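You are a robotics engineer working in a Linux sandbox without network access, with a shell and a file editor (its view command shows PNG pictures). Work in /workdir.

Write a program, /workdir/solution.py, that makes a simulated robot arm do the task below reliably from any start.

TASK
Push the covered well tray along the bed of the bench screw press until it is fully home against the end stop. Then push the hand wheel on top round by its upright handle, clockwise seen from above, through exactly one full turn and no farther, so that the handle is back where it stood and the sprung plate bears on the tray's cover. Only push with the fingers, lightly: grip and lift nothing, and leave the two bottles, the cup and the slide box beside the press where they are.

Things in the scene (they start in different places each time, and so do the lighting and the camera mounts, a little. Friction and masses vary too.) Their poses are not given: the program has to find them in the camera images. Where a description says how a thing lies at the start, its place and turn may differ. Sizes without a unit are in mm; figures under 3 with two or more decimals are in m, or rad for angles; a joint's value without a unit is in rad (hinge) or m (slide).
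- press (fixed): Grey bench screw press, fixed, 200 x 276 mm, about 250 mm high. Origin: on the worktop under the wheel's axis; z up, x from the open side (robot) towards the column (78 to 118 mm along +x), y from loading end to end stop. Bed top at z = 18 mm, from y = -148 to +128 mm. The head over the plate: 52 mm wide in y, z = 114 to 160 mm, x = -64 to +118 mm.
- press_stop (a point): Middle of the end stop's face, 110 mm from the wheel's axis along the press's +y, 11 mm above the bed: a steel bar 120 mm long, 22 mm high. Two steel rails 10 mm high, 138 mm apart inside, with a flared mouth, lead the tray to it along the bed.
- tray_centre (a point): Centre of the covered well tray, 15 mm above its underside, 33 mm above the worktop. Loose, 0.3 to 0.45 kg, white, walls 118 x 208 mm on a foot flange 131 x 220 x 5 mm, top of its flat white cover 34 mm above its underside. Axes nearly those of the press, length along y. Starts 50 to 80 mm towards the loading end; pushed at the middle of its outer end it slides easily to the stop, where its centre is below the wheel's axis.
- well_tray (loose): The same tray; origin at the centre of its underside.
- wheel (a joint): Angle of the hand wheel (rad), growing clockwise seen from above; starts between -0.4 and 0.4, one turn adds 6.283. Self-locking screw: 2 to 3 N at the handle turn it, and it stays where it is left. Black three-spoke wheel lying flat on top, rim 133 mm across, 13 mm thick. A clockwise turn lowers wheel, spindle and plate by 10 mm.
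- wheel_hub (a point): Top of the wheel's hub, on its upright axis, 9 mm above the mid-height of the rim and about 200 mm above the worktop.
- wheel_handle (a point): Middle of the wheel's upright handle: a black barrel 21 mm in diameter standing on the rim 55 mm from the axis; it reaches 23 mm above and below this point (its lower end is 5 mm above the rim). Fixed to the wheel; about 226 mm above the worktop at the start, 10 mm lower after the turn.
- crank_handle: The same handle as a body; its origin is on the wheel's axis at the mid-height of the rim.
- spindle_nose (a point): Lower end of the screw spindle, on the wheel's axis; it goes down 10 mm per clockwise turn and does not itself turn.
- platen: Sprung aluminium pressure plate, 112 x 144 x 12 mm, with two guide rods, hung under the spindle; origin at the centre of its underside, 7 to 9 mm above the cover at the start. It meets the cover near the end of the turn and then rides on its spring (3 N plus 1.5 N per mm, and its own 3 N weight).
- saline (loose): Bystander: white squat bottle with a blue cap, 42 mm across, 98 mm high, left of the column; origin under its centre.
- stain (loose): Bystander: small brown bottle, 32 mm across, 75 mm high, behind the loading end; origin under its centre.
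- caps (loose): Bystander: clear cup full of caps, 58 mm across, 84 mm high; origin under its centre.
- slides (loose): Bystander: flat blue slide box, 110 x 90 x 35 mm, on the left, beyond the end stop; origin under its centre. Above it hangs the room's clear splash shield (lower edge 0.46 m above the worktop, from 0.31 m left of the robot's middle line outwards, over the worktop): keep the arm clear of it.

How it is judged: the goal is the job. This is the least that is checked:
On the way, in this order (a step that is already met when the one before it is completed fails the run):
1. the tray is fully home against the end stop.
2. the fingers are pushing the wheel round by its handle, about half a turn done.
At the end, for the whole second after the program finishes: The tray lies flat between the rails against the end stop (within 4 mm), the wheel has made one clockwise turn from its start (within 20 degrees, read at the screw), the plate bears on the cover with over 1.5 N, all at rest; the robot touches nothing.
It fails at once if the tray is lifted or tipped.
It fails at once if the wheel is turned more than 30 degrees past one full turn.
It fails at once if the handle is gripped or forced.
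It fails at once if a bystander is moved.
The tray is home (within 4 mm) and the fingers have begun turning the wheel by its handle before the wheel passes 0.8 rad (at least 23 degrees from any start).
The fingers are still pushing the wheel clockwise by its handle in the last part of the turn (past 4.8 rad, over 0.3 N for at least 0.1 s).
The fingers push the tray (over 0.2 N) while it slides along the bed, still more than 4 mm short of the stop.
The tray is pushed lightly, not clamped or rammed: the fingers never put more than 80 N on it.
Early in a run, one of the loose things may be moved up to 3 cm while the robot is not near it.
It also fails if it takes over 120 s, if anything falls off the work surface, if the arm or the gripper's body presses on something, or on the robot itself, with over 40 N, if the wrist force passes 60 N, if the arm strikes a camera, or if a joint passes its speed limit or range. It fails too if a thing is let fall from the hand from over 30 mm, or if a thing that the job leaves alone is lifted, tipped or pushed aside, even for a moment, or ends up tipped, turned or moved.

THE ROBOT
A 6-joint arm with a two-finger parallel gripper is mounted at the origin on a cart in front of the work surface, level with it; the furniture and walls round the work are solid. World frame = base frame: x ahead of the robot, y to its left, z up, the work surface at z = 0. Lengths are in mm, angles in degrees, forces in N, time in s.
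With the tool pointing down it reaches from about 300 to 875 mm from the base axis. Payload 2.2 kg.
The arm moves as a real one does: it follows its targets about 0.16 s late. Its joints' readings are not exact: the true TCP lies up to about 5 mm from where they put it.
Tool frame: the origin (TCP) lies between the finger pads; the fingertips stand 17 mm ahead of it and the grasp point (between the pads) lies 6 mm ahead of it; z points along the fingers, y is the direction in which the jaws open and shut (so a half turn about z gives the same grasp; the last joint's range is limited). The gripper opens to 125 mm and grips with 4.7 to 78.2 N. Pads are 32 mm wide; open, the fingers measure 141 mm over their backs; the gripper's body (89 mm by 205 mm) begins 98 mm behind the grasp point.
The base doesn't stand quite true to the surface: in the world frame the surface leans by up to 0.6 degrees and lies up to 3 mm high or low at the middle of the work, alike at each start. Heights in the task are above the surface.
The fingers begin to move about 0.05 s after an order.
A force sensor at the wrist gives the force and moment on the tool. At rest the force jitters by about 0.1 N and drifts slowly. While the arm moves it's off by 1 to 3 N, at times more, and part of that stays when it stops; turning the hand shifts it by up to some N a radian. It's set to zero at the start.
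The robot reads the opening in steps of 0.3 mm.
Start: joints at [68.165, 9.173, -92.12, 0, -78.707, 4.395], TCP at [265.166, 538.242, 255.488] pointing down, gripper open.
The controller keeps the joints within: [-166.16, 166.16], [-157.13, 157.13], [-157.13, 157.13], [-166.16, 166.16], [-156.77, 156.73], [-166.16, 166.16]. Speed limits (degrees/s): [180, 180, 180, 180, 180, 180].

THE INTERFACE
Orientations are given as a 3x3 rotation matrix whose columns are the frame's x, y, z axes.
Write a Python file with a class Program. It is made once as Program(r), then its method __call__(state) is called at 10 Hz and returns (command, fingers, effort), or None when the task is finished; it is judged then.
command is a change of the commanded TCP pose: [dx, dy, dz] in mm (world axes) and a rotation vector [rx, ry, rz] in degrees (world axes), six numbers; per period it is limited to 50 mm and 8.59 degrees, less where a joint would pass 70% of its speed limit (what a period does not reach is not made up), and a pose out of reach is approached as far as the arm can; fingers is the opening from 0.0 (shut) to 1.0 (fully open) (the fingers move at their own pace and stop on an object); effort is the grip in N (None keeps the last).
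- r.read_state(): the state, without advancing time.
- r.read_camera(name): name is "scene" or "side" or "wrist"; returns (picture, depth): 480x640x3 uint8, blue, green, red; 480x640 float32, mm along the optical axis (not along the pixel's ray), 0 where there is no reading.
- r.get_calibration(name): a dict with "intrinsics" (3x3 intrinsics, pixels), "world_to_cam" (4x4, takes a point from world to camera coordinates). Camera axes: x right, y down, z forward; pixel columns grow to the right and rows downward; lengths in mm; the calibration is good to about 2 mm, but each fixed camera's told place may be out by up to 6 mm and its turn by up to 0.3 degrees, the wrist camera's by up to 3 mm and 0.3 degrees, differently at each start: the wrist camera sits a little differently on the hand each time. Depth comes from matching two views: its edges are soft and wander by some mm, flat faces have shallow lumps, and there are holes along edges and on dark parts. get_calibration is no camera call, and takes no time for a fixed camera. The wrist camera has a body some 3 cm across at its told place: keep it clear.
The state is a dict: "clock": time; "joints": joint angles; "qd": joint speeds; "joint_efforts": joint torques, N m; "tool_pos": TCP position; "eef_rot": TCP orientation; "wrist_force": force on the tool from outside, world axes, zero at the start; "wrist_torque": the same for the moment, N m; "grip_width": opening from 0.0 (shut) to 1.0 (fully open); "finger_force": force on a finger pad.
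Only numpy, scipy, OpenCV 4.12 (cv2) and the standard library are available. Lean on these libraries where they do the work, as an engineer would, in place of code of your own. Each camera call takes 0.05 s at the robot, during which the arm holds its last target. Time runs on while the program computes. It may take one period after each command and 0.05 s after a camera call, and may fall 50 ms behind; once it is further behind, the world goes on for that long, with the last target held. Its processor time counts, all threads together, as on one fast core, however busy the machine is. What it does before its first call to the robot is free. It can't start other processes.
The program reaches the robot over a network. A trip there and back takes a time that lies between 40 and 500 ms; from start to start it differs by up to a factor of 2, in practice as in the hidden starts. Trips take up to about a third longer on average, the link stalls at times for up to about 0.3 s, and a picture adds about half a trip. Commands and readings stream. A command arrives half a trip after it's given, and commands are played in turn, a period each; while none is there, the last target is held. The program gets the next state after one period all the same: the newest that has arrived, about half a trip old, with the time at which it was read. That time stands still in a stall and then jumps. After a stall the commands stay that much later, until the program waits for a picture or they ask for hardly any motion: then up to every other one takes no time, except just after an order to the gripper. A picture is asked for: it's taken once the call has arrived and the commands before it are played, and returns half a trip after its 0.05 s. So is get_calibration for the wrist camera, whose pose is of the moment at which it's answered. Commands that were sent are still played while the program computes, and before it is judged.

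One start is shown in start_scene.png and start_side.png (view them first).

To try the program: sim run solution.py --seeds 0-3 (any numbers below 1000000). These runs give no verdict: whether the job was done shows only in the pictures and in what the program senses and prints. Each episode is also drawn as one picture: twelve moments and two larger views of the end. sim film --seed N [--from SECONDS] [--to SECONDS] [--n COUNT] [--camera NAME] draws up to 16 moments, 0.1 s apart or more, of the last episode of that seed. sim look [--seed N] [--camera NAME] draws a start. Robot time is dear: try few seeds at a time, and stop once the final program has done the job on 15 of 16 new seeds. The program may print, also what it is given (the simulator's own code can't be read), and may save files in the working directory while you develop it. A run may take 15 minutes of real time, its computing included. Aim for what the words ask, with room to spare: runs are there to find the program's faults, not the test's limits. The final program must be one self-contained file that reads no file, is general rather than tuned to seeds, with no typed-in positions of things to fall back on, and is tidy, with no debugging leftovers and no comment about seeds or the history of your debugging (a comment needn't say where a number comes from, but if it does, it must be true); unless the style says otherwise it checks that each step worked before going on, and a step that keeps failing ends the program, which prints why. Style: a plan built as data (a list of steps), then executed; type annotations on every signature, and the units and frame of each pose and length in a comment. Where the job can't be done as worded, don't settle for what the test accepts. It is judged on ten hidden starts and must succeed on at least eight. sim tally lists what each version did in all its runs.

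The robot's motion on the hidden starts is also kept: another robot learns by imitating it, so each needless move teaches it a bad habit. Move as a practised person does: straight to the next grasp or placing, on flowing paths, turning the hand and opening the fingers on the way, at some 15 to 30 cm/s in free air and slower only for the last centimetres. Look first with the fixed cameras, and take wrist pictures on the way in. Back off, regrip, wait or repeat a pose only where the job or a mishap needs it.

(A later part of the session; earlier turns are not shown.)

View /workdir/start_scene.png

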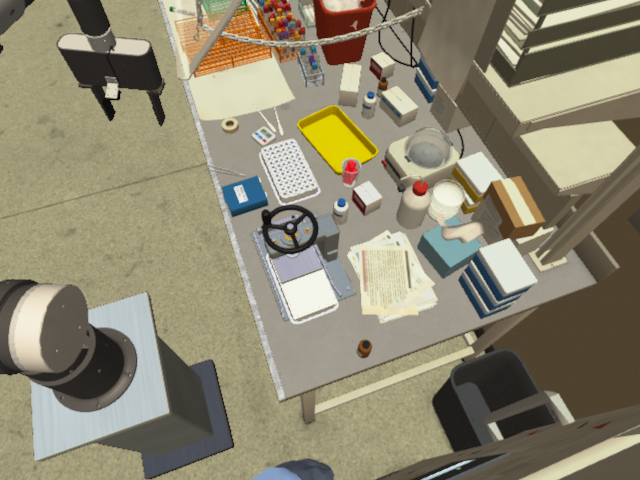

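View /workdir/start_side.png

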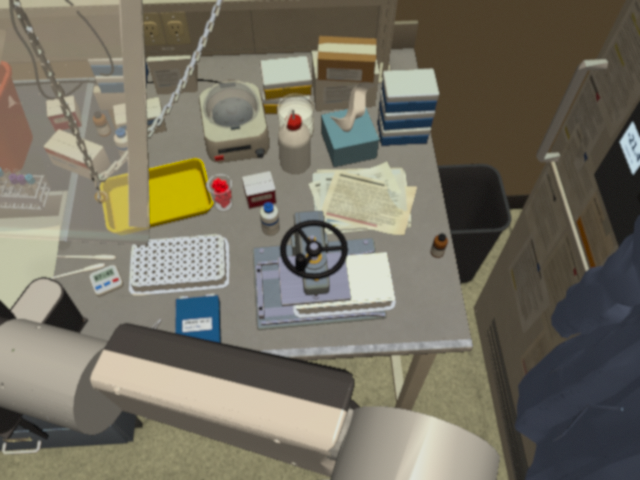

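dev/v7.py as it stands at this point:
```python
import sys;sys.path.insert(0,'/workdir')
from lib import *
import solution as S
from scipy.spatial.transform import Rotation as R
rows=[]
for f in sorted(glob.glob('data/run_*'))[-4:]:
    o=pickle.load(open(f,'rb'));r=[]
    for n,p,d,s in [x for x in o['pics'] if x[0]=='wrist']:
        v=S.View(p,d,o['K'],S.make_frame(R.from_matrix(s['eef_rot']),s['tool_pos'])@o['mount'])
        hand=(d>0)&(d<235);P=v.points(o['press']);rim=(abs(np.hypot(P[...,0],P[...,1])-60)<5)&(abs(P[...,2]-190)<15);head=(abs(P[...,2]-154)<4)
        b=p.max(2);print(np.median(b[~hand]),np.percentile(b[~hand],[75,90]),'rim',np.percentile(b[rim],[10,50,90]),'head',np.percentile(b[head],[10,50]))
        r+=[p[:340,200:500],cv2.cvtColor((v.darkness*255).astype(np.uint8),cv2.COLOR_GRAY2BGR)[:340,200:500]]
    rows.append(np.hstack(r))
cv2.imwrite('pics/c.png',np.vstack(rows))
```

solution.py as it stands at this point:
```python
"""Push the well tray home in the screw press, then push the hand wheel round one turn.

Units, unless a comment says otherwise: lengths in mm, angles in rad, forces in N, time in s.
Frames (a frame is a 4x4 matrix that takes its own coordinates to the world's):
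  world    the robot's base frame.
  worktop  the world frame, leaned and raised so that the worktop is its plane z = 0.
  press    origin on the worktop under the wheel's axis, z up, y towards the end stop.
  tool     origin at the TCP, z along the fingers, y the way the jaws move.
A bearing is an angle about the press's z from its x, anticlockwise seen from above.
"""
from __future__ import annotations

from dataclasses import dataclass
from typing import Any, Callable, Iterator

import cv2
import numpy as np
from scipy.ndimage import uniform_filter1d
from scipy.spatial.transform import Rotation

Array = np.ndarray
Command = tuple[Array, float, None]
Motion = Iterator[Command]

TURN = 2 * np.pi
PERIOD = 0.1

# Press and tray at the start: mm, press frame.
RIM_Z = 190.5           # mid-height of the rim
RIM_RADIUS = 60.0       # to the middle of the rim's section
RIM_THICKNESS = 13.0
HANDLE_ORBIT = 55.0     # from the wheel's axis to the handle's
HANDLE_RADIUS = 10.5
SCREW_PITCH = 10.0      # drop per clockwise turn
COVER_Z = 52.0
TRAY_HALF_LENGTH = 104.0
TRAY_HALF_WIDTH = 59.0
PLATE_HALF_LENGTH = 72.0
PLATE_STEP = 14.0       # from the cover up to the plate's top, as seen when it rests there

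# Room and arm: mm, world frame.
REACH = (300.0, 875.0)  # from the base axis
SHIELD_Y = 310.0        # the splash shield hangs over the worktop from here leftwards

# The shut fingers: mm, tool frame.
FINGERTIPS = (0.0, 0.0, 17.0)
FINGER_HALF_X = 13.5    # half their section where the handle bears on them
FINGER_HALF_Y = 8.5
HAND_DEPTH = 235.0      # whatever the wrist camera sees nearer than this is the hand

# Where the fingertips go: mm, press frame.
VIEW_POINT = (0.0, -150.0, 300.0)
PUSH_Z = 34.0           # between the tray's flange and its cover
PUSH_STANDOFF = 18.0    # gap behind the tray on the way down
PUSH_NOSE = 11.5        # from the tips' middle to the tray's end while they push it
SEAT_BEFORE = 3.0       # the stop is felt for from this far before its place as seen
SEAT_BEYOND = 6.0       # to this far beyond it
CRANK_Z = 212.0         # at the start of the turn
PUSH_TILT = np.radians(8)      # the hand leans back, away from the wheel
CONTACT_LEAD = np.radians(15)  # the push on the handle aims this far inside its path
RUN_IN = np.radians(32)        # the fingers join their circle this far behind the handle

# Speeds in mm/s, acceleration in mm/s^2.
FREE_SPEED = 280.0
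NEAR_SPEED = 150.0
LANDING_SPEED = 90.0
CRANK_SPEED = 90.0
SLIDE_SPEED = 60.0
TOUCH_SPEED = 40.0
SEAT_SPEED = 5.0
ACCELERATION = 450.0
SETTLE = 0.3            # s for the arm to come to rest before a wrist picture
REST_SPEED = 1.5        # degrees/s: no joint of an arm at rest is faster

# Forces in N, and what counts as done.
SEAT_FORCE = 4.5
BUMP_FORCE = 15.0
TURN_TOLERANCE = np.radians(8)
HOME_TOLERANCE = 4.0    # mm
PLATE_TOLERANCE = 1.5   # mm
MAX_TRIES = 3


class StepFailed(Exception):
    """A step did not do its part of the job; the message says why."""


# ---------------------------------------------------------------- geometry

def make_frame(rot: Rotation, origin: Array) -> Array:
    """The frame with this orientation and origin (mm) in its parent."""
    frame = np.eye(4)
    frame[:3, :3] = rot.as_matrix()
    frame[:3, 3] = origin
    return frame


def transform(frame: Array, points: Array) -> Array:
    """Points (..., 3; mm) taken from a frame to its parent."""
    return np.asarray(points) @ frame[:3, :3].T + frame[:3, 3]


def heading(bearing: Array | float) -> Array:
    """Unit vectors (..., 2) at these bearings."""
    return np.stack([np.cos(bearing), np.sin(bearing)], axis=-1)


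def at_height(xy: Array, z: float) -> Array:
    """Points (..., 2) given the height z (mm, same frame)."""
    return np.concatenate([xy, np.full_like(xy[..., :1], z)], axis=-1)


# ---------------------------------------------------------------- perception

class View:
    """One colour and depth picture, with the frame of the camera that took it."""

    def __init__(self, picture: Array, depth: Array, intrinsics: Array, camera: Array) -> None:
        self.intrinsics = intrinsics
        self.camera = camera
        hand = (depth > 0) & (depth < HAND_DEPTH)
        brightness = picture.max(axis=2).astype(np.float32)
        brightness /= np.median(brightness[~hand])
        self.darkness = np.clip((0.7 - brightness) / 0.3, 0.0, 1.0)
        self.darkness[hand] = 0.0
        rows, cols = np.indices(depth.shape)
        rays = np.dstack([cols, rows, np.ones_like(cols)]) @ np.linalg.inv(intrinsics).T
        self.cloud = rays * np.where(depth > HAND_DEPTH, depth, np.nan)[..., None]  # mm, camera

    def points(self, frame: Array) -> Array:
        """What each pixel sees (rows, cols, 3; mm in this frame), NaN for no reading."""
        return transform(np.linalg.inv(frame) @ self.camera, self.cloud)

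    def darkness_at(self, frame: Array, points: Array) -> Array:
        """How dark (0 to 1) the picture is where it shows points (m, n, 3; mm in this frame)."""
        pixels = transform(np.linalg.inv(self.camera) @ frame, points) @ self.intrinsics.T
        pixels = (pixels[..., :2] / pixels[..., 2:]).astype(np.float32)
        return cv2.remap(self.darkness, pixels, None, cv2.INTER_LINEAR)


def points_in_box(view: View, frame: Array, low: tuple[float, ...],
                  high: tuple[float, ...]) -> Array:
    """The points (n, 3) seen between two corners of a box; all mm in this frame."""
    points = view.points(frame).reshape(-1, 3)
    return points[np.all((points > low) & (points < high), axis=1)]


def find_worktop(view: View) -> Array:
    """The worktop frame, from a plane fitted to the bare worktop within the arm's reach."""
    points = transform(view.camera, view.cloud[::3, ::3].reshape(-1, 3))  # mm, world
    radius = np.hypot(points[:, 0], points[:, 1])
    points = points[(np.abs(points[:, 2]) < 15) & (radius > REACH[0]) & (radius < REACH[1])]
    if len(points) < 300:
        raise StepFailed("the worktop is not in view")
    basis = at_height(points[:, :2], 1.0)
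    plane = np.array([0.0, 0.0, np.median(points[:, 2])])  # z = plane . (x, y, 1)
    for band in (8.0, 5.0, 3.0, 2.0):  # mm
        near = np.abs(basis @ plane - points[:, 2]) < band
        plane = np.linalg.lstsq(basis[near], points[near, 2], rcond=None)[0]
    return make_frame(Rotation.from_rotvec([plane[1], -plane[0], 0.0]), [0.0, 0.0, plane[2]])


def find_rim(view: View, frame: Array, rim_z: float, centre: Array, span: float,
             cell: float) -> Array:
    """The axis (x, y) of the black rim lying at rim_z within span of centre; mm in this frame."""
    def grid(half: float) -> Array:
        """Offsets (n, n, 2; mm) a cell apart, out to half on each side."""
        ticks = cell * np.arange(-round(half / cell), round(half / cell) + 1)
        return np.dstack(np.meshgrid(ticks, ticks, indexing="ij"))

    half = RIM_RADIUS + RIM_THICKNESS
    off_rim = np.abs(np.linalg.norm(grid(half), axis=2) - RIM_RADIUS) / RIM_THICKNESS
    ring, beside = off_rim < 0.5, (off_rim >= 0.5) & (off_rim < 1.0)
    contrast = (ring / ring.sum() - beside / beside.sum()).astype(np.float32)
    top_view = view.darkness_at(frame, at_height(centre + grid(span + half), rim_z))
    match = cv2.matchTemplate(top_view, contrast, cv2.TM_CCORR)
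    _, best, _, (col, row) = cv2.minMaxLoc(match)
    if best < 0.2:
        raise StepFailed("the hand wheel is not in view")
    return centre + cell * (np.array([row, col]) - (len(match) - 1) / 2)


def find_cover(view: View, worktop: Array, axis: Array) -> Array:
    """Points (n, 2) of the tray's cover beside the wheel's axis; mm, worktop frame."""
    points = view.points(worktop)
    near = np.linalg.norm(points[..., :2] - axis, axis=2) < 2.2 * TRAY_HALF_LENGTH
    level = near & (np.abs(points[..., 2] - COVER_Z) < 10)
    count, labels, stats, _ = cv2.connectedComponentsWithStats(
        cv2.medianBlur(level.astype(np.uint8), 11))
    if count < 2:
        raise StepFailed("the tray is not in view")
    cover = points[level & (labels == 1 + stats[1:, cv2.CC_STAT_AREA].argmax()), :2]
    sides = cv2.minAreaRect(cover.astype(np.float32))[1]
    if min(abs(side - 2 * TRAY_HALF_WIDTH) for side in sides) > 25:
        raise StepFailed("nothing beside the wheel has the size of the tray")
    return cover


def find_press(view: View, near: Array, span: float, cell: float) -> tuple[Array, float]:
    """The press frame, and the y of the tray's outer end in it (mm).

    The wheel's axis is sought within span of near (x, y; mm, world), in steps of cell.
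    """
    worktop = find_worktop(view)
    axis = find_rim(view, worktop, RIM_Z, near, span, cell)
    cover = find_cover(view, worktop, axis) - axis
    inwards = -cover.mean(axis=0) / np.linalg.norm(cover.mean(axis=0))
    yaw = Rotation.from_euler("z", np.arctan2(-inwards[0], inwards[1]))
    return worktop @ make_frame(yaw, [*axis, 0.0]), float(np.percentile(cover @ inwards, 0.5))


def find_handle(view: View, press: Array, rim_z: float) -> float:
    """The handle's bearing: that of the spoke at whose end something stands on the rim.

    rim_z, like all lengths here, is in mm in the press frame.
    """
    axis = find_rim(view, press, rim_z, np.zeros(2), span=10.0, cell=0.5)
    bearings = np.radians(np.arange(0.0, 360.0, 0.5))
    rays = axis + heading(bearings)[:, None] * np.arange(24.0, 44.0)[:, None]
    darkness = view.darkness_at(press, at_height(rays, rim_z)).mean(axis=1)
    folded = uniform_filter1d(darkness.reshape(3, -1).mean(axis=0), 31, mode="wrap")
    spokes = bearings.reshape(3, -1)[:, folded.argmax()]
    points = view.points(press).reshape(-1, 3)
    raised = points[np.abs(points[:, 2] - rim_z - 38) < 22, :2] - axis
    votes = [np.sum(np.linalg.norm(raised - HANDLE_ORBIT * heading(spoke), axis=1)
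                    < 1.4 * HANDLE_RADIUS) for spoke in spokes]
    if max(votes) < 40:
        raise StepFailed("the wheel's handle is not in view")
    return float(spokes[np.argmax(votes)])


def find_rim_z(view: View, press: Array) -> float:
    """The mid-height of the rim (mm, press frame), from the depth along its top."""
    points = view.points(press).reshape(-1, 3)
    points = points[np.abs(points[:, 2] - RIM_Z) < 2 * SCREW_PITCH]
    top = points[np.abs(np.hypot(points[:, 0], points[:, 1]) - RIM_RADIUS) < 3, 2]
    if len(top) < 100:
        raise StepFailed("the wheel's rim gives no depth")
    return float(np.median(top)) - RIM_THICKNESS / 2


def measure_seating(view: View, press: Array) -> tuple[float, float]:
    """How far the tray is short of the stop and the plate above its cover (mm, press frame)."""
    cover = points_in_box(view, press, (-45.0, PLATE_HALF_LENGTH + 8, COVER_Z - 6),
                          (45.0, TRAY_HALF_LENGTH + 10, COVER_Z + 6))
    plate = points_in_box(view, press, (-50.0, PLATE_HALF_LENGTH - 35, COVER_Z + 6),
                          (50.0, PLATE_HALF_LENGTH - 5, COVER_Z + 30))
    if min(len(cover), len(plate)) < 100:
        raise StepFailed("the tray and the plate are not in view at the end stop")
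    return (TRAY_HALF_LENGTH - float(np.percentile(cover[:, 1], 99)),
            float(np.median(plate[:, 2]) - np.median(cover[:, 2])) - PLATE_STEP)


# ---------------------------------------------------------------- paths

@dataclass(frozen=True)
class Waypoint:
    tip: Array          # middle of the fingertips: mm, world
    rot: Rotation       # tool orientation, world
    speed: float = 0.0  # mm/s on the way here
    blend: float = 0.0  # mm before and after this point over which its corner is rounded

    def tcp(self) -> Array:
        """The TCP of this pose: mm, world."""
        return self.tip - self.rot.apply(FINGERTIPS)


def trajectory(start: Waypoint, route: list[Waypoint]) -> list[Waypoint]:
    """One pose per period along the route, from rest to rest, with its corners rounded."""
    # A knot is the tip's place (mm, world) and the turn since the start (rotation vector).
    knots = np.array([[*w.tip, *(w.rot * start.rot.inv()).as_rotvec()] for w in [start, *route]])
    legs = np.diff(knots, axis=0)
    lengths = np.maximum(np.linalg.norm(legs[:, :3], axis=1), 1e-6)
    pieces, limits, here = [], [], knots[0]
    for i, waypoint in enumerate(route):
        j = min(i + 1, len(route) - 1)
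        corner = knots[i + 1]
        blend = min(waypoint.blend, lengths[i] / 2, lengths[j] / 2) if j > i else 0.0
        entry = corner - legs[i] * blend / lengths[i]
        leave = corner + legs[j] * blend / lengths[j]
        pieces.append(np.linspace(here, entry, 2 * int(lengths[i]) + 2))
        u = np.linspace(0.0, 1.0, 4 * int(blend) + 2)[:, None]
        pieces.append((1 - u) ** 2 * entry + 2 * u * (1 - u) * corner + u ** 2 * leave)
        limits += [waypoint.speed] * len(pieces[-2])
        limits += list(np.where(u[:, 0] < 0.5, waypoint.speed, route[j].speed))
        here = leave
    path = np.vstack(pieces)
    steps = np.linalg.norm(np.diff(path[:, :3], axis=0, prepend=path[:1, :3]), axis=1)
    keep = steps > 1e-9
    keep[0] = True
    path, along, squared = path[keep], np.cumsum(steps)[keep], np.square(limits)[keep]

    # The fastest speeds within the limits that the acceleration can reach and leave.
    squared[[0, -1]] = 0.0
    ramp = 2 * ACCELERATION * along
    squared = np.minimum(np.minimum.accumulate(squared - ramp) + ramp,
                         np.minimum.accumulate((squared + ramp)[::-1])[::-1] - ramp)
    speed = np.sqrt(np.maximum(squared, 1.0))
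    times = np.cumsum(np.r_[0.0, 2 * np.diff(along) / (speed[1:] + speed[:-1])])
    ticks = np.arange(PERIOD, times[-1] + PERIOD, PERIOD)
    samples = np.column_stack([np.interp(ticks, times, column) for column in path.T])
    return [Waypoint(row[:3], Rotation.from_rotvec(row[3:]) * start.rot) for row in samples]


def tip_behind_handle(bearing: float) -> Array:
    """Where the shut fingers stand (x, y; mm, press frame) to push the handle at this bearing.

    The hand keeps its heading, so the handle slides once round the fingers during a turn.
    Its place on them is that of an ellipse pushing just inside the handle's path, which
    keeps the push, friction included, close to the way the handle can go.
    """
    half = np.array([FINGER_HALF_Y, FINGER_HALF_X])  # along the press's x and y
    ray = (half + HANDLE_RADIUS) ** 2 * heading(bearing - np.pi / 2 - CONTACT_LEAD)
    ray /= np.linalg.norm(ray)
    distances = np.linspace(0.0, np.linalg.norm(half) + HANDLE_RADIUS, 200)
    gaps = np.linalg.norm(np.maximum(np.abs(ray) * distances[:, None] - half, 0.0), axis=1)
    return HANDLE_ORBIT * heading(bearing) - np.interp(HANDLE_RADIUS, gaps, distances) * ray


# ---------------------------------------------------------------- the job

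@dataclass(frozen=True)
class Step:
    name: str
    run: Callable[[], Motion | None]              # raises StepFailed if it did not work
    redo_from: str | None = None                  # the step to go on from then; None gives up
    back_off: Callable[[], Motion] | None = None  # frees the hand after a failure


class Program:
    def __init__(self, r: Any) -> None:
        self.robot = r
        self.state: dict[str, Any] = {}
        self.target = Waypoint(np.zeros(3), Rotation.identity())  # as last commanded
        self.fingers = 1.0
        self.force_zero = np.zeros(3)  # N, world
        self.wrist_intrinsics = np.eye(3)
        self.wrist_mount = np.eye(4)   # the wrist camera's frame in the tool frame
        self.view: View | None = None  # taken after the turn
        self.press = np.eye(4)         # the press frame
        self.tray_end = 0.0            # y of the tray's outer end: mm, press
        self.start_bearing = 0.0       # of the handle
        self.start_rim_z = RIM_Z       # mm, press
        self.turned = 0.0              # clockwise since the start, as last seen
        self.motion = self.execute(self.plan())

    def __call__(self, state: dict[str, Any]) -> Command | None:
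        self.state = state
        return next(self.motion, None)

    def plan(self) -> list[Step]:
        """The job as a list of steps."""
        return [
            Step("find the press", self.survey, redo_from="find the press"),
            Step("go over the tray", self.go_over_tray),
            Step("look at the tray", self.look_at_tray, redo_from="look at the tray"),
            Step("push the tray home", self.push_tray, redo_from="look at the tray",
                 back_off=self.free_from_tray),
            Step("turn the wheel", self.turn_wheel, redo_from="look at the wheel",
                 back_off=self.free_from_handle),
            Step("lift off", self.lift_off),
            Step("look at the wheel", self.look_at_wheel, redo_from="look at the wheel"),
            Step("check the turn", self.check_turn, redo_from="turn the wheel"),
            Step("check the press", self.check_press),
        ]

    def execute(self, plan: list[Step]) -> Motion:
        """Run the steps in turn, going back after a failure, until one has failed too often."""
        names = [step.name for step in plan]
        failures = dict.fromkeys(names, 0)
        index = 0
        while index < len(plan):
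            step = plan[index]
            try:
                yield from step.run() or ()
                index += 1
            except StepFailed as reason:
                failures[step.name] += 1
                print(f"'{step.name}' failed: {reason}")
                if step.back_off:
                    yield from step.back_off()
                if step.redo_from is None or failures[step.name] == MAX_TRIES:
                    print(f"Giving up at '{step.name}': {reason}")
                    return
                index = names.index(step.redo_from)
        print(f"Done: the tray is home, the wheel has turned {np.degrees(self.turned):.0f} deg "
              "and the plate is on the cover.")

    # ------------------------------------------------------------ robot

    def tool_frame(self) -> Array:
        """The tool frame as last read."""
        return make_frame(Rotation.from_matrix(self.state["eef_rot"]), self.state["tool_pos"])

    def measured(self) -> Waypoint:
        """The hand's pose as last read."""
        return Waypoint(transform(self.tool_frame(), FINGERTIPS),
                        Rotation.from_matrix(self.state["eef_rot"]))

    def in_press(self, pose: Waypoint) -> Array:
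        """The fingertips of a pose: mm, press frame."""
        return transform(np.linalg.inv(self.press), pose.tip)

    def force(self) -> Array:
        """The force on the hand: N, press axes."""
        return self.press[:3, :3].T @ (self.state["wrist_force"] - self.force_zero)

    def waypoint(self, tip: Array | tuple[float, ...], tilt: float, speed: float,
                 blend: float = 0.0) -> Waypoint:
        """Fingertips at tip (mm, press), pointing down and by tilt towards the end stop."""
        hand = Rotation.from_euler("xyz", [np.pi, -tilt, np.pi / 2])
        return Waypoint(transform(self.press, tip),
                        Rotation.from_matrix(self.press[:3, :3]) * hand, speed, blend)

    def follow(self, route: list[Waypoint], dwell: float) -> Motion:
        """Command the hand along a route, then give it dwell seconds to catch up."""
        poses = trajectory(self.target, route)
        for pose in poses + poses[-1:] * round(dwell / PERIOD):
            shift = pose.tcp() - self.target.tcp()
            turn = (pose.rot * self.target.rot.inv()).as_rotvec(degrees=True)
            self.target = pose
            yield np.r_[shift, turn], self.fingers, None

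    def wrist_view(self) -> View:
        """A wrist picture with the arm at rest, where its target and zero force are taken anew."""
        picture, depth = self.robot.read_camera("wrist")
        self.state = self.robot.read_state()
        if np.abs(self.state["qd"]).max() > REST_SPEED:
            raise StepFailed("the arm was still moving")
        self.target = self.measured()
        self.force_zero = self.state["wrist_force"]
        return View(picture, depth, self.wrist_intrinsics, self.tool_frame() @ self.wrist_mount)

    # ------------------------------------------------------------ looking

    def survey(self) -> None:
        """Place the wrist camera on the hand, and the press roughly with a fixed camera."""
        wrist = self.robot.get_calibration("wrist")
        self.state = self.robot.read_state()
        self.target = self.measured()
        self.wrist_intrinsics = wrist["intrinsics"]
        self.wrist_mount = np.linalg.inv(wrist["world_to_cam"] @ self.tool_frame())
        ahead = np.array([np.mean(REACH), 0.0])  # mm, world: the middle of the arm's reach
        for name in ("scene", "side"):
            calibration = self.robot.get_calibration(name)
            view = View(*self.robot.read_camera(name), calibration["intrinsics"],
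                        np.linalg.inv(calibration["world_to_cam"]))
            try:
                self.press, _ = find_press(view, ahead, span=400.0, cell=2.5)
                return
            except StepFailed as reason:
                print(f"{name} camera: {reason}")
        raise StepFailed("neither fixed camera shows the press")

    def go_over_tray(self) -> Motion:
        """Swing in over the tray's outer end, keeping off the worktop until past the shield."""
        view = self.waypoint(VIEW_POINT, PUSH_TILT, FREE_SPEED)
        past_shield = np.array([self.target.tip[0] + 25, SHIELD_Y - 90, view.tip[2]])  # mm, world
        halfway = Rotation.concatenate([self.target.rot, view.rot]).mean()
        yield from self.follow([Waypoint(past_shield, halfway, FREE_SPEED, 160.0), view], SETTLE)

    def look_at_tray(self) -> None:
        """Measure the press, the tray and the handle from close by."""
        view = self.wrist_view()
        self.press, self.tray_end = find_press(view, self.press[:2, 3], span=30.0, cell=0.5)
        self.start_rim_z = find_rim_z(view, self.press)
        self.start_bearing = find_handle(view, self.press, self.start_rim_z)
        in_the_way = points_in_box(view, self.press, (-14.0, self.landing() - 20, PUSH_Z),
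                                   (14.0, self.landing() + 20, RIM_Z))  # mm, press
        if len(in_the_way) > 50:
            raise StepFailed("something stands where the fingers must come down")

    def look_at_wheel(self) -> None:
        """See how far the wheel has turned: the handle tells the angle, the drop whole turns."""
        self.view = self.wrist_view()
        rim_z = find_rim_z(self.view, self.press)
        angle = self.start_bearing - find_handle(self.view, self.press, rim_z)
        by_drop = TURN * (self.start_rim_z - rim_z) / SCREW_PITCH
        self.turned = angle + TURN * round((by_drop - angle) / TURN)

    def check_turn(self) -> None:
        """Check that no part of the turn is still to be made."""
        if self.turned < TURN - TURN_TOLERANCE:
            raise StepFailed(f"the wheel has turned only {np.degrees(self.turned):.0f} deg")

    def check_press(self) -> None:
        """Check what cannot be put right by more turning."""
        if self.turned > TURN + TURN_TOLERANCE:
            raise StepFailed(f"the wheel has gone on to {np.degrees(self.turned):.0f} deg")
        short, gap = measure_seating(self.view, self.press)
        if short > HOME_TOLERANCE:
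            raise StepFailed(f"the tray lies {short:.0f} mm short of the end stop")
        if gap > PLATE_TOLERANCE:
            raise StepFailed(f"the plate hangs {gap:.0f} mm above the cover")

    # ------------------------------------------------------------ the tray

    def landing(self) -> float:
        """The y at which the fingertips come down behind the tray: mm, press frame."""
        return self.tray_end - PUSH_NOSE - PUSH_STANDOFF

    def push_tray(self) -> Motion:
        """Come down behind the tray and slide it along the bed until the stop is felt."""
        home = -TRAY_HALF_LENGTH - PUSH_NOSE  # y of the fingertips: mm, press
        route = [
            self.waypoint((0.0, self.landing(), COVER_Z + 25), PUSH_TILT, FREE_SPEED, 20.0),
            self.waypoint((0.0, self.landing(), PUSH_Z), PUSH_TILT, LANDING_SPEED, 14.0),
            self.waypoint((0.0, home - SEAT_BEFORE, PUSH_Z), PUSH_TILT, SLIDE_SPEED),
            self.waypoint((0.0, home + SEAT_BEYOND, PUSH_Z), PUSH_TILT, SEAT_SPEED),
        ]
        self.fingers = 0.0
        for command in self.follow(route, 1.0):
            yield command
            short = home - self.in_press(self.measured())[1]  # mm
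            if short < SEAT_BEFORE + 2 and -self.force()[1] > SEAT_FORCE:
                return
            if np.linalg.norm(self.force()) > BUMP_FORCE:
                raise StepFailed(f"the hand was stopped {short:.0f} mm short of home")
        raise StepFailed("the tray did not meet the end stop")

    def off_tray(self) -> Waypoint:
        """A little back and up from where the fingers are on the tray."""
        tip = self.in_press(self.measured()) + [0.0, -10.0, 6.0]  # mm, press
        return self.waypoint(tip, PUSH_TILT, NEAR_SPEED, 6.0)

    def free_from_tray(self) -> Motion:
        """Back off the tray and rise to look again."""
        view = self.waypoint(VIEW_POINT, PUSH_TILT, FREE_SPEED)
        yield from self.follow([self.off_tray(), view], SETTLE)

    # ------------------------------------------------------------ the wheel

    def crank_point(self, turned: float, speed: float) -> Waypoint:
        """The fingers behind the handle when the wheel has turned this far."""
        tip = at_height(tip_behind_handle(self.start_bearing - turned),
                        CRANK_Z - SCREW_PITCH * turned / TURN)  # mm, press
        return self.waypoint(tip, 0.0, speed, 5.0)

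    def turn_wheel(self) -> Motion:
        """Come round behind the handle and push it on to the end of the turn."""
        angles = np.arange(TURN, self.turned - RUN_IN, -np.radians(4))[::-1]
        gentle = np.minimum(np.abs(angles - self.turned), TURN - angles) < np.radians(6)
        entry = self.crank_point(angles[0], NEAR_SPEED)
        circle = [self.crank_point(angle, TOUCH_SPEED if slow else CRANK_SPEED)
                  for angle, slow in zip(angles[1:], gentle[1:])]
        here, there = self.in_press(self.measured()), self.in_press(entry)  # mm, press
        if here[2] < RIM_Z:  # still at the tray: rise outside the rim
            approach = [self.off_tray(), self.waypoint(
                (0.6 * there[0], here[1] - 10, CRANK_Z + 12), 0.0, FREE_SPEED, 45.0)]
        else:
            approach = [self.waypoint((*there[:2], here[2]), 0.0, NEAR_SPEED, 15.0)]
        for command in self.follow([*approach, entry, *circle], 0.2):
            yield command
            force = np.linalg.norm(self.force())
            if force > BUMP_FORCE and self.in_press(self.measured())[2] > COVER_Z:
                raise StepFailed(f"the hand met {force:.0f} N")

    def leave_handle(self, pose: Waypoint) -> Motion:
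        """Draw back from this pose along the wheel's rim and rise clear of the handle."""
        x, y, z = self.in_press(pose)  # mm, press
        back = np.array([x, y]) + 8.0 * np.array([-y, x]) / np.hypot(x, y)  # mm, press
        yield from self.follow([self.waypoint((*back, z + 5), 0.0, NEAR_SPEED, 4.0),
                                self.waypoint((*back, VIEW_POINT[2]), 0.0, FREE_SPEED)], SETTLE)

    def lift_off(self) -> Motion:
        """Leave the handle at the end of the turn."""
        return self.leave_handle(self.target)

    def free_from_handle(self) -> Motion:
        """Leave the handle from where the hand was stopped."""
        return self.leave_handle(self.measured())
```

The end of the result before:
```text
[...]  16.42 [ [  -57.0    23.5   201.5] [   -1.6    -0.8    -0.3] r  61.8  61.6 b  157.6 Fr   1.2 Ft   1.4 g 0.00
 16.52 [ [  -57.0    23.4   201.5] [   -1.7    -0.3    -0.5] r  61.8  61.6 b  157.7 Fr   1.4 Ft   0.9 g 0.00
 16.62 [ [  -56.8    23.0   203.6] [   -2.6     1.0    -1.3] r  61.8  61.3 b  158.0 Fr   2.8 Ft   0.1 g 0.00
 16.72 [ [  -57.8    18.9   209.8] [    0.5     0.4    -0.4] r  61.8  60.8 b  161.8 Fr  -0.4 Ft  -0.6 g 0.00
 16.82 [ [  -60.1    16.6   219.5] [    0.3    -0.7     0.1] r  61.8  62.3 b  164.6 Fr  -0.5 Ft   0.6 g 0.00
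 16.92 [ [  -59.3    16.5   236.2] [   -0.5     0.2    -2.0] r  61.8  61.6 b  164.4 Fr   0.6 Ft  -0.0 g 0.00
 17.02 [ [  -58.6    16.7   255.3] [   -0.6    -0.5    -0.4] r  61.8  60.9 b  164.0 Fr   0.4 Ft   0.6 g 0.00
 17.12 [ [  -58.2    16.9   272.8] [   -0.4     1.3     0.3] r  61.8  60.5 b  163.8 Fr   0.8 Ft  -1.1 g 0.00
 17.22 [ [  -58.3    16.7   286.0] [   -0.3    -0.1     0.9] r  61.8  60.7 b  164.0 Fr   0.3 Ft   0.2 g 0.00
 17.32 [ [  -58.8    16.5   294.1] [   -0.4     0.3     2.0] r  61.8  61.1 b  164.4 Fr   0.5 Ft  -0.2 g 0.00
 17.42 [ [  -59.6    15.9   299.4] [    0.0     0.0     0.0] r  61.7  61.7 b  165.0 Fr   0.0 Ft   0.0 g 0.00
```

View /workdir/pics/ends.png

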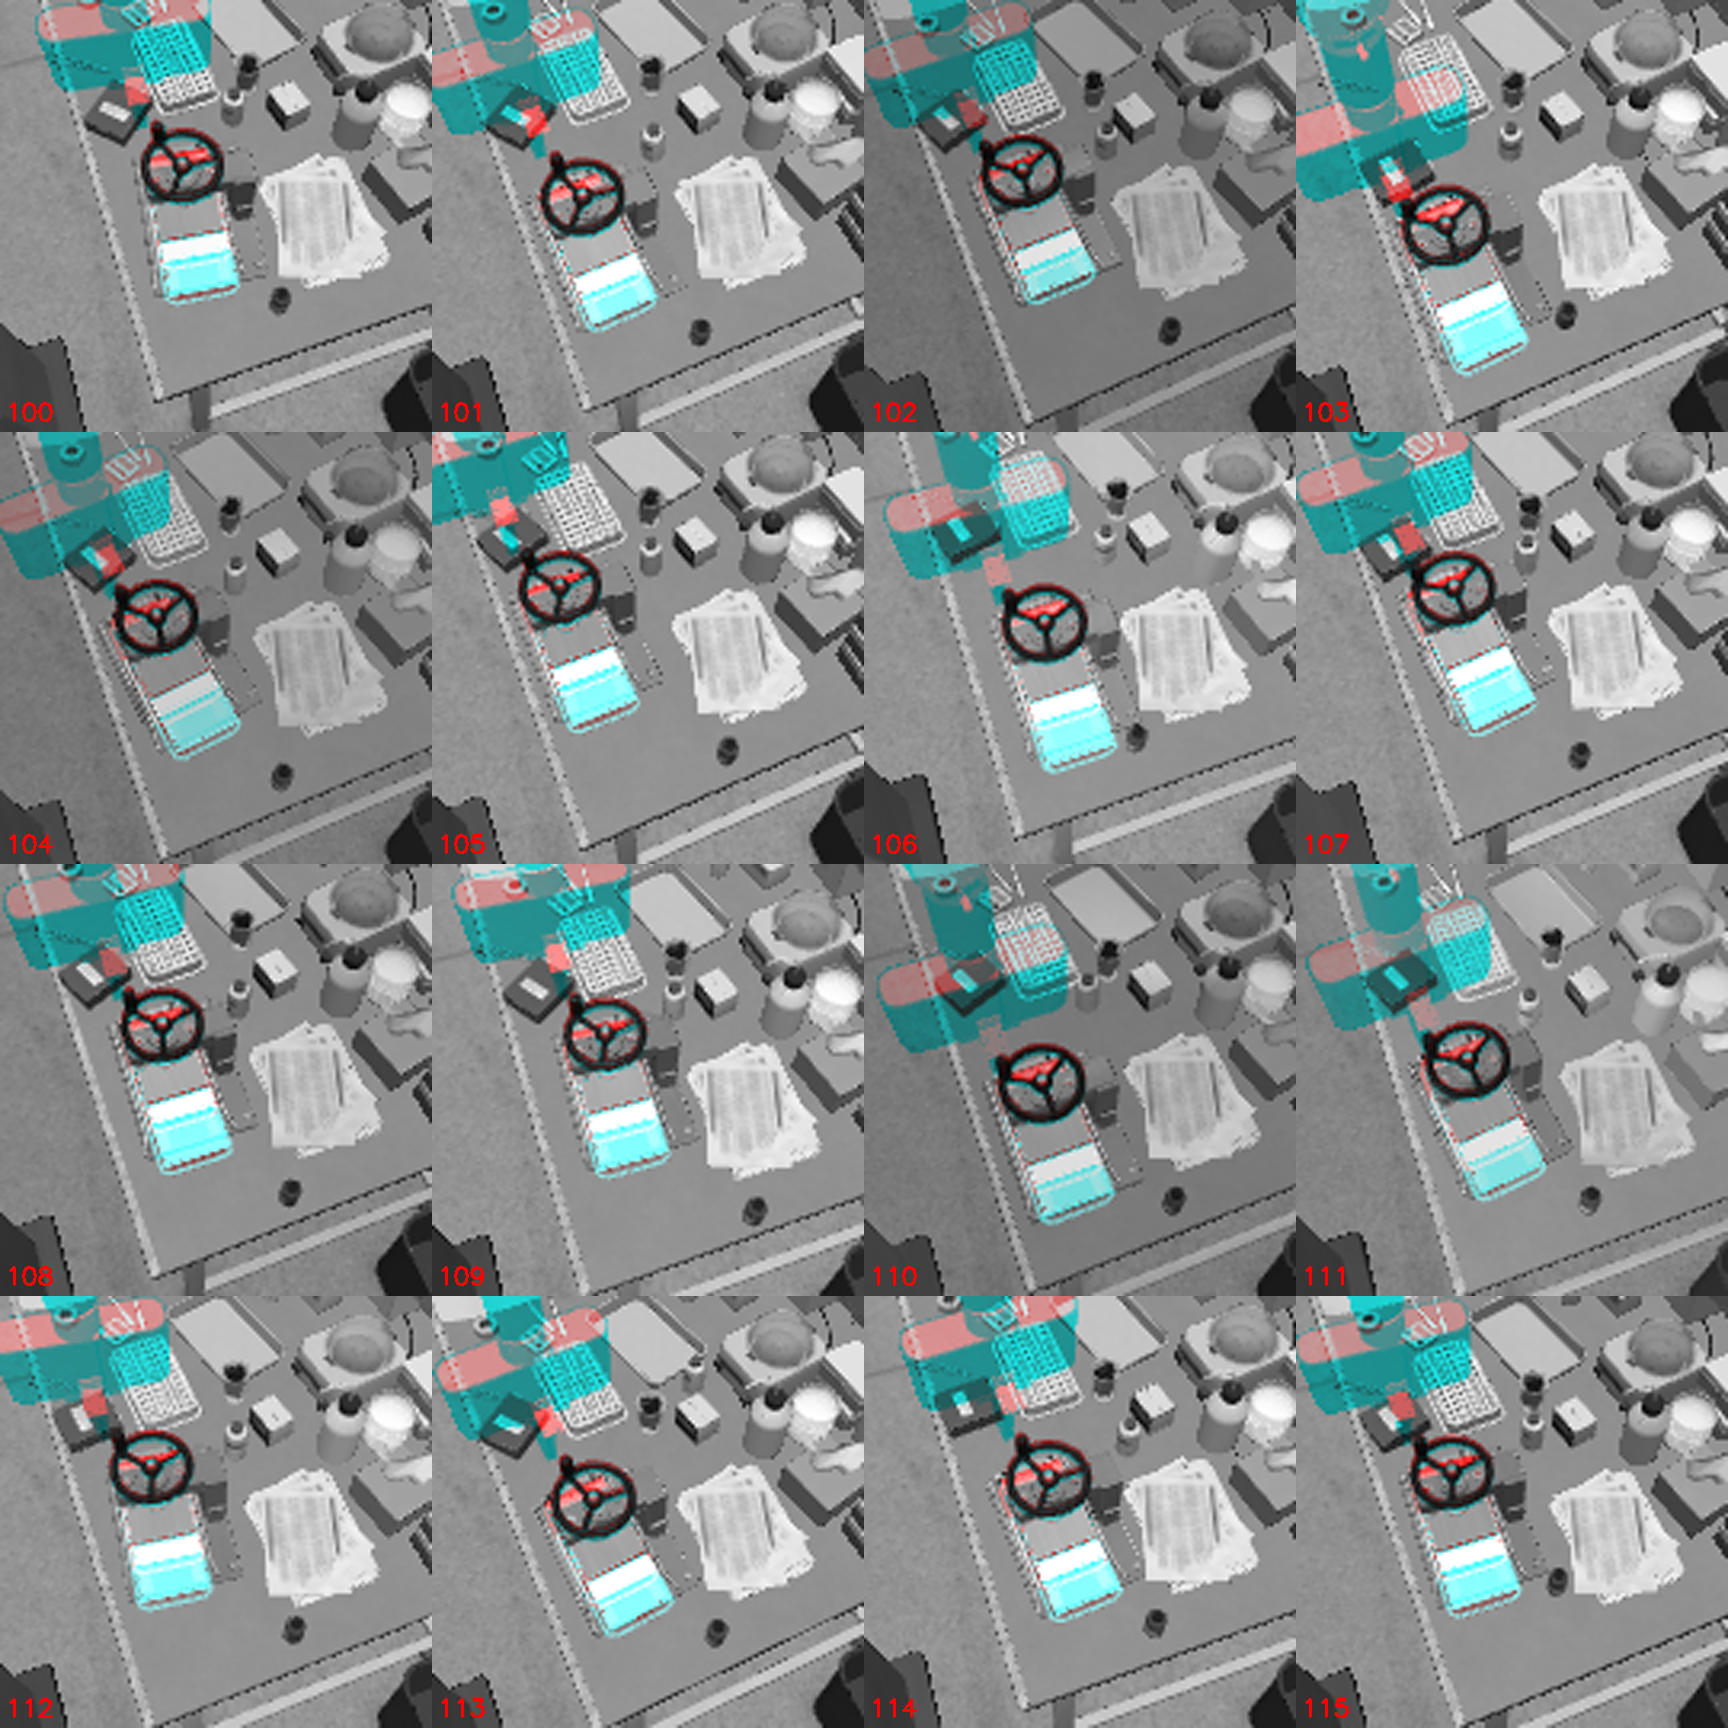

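```bash
cd /workdir; python3 - <<'E'
s=open('solution.py').read()
s=s.replace('''SEAT_BEFORE = 3.0       # the stop is felt for from this far before its place as seen
SEAT_BEYOND = 6.0       # to this far beyond it
''','''SEAT_BEFORE = 4.0       # the push slows to a creep this far before the stop as seen
STOP_DOUBT = 9.0        # the stop may be met this far either side of where it was seen
''').replace("home + SEAT_BEYOND","home + STOP_DOUBT")
s=s.replace("if short < SEAT_BEFORE + 2 and -self.force()[1] > SEAT_FORCE:","if short < STOP_DOUBT and self.at_rest() and -self.force()[1] > SEAT_FORCE:")
s=s.replace('''        if np.abs(self.state["qd"]).max() > REST_SPEED:
''','''        if not self.at_rest():
''')
s=s.replace('''    def waypoint(self''','''    def at_rest(self) -> bool:
        """Whether the arm stood still, or nearly so, when last read."""
        return bool(np.abs(self.state["qd"]).max() < REST_SPEED)

    def waypoint(self''')
open('solution.py','w').write(s)
import pickle,glob,numpy as np
for f in sorted(glob.glob('data/run_*'))[2:]:
    o=pickle.load(open(f,'rb'));I=np.linalg.inv(o['press']);r=[]
    for l in o['log']:
        m=I[:3,:3]@l['meas']+I[:3,3]
        if m[2]<36 and m[1]>-130: r.append(f"{-l['F'][1]:.0f}N/{abs(l['st']['qd']).max():.1f}")
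    print(' '.join(r))
E
awk 'length>100' solution.py; sim run solution.py --seeds 115 | grep -v drawn
```

```text
1N/6.5 1N/5.6 1N/2.3 1N/1.1 1N/0.7 1N/0.6 1N/0.6 2N/0.7 3N/0.6 5N/0.5 6N/0.6 7N/0.5 8N/0.5 9N/0.2 9N/2.2 2N/8.1
1N/6.4 1N/5.6 1N/2.4 1N/1.2 1N/0.7 2N/0.5 1N/0.6 2N/0.6 2N/0.6 2N/0.6 2N/0.6 4N/0.6 5N/0.5 6N/0.6 7N/0.5 9N/0.3 8N/2.2 0N/7.6
1N/5.8 -0N/4.6 1N/1.8 1N/0.8 1N/0.6 1N/0.5 2N/0.6 2N/0.6 1N/0.6 1N/0.5 2N/0.5 3N/0.5 5N/0.6 6N/0.6 7N/0.6 8N/0.6 9N/0.2 8N/2.5 1N/8.3
1N/5.7 -0N/3.2 0N/1.3 1N/0.7 1N/0.5 0N/0.6 1N/0.6 3N/0.5 4N/0.5 6N/0.5 7N/0.5 9N/0.6 9N/0.1 7N/2.9 0N/9.4
0N/5.6 2N/4.0 1N/1.5 1N/0.7 1N/0.5 1N/0.5 2N/0.4 3N/0.6 4N/0.6 6N/0.6 7N/0.5 8N/0.5 8N/0.2 6N/2.8 -1N/8.6
1N/6.4 5N/3.1 8N/1.7 10N/0.9 10N/0.6 11N/0.6 12N/0.6 13N/0.6 14N/0.6 15N/0.5 16N/0.6 17N/0.5 17N/0.1 10N/4.4 -1N/9.7
seed 115: ran (18.75 s, 0.13 s of it while the program computed)
  peaks (forces smoothed over 0.04 s; joint_speed as a share of its limit): {'wrist_N': 10.18, 'joint_speed': 0.32}
  printed:
    Done: the tray is home, the wheel has turned 362 deg and the plate is on the cover.
1 run
```

```bash
cd /workdir; sim run solution.py --seeds 200-215 | grep -v -e drawn -e printed | sed 's/(forces.*limit)//'; python3 - <<'E'
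import cv2,glob,numpy as np
ims=[]
for s in range(200,216):
    im=cv2.imread(sorted(glob.glob(f'pics/film_*_{s}.png'))[0]);a=im[0:225,0:300,1];b=im[450:675,900:1200,1]
    c=cv2.resize(np.dstack([a,a,b])[60:195,85:220],(250,250),interpolation=cv2.INTER_CUBIC);cv2.putText(c,str(s),(5,240),0,.7,(0,0,255),2)
    ims.append(np.hstack([c,im[760:1010,230:480]]))
cv2.imwrite('pics/ends.png',np.vstack([np.hstack(ims[i:i+4]) for i in range(0,16,4)]))
E
sim tally
```

View /workdir/pics/ends.png

```text
seed 200: ran (19.04 s, 0.2 s of it while the program computed)
  peaks : {'wrist_N': 8.46, 'joint_speed': 0.31}
    Done: the tray is home, the wheel has turned 358 deg and the plate is on the cover.
seed 201: ran (19.45 s, 0.16 s of it while the program computed)
  peaks : {'wrist_N': 7.81, 'joint_speed': 0.32}
    Done: the tray is home, the wheel has turned 361 deg and the plate is on the cover.
seed 202: ran (19.91 s, 0.15 s of it while the program computed)
  peaks : {'wrist_N': 9.47, 'joint_speed': 0.32}
    Done: the tray is home, the wheel has turned 356 deg and the plate is on the cover.
seed 203: ran (18.99 s, 0.13 s of it while the program computed)
  peaks : {'wrist_N': 8.32, 'joint_speed': 0.3}
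    Done: the tray is home, the wheel has turned 364 deg and the plate is on the cover.
seed 204: ran (19.92 s, 0.12 s of it while the program computed)
  peaks : {'wrist_N': 9.08, 'joint_speed': 0.31}
    Done: the tray is home, the wheel has turned 360 deg and the plate is on the cover.
seed 205: ran (19.78 s, 0.21 s of it while the program computed)
  peaks : {'wrist_N': 8.86, 'joint_speed': 0.3}
    Done: the tray is home, the wheel has turned 360 deg and the plate is on the cover.
seed 206: ran (19.35 s, 0.13 s of it while the program computed)
  peaks : {'wrist_N': 8.89, 'joint_speed': 0.31}
    Done: the tray is home, the wheel has turned 362 deg and the plate is on the cover.
seed 207: ran (18.47 s, 0.13 s of it while the program computed)
  peaks : {'wrist_N': 7.67, 'joint_speed': 0.32}
    Done: the tray is home, the wheel has turned 360 deg and the plate is on the cover.
seed 208: ran (18.78 s, 0.14 s of it while the program computed)
  peaks : {'wrist_N': 8.95, 'joint_speed': 0.32}
    Done: the tray is home, the wheel has turned 363 deg and the plate is on the cover.
seed 209: ran (18.5 s, 0.16 s of it while the program computed)
  peaks : {'wrist_N': 8.08, 'joint_speed': 0.31}
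    Done: the tray is home, the wheel has turned 359 deg and the plate is on the cover.
seed 210: ran (19.55 s, 0.15 s of it while the program computed)
  peaks : {'wrist_N': 7.34, 'joint_speed': 0.32}
    Done: the tray is home, the wheel has turned 362 deg and the plate is on the cover.
seed 211: ran (19.23 s, 0.23 s of it while the program computed)
  peaks : {'wrist_N': 8.79, 'joint_speed': 0.32}
    Done: the tray is home, the wheel has turned 360 deg and the plate is on the cover.
seed 212: ran (20.42 s, 0.16 s of it while the program computed)
  peaks : {'wrist_N': 8.41, 'joint_speed': 0.32}
    Done: the tray is home, the wheel has turned 355 deg and the plate is on the cover.
seed 213: ran (18.91 s, 0.15 s of it while the program computed)
  peaks : {'wrist_N': 8.14, 'joint_speed': 0.31}
    Done: the tray is home, the wheel has turned 360 deg and the plate is on the cover.
seed 214: ran (19.29 s, 0.14 s of it while the program computed)
  peaks : {'wrist_N': 9.46, 'joint_speed': 0.32}
    Done: the tray is home, the wheel has turned 362 deg and the plate is on the cover.
seed 215: ran (20.32 s, 0.15 s of it while the program computed)
  peaks : {'wrist_N': 8.39, 'joint_speed': 0.32}
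    Done: the tray is home, the wheel has turned 360 deg and the plate is on the cover.
16 run
version 1, dev/probe.py: 4 runs, on seeds 0-3; peak wrist force 0 N, highest fall 0 mm, largest shift of a thing to be left alone 0 mm
version 2, dev/exp1.py: 4 runs, on seeds 4-7; peak wrist force 1 N, highest fall 0 mm, largest shift of a thing to be left alone 0 mm
version 3, dev/logged.py: 2 runs, on seeds 0-1; peak wrist force 5 N, highest fall 0 mm, largest shift of a thing to be left alone 0 mm
version 4, dev/logged.py: 4 runs, on seeds 1-4; peak wrist force 9 N, highest fall 0 mm, largest shift of a thing to be left alone 0 mm
version 5, dev/faulty.py: 1 runs, on seeds 8; peak wrist force 8 N, highest fall 0 mm, largest shift of a thing to be left alone 0 mm
version 6, solution.py: 16 runs, on seeds 100-115; peak wrist force 15 N, highest fall 0 mm, largest shift of a thing to be left alone 0 mm
version 7, dev/logged.py: 1 runs, on seeds 115; peak wrist force 17 N, highest fall 0 mm, largest shift of a thing to be left alone 0 mm
version 8, solution.py as it stands: 17 runs, on seeds 115,200-215; peak wrist force 10 N, highest fall 0 mm, largest shift of a thing to be left alone 0 mm
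```

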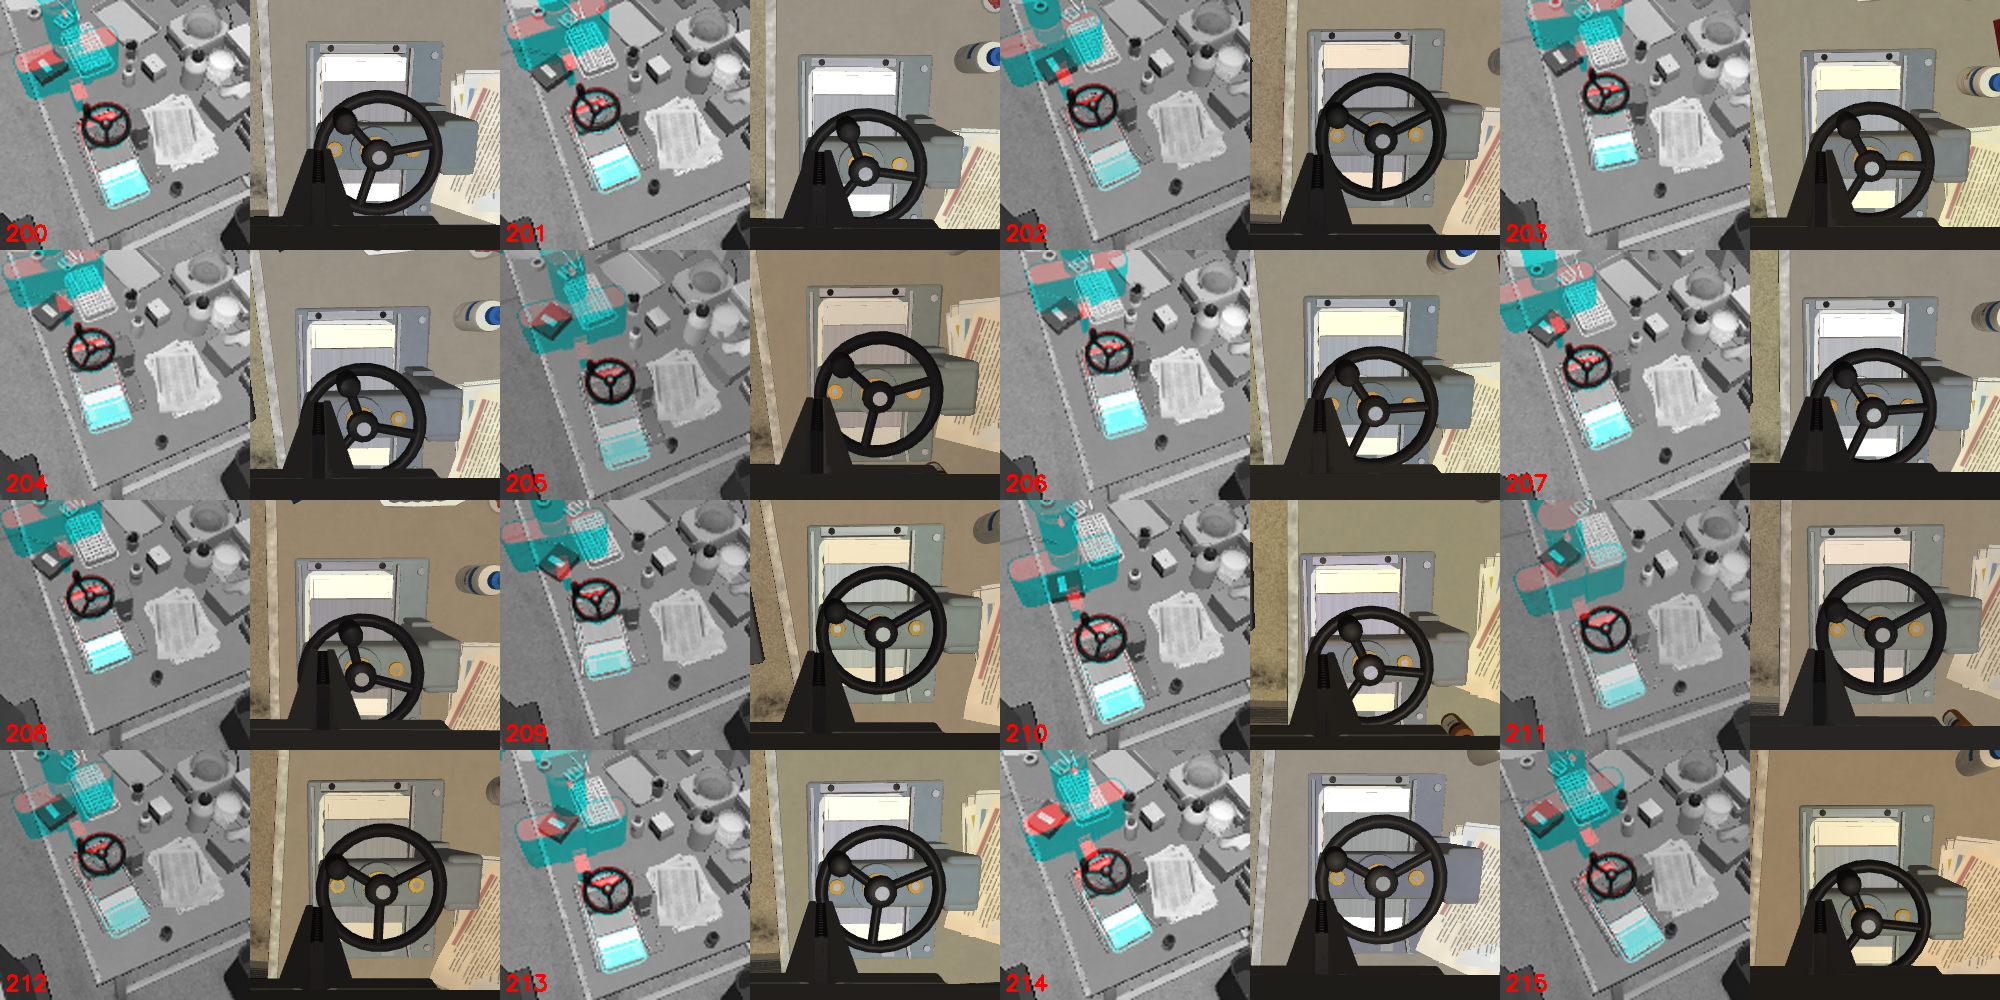

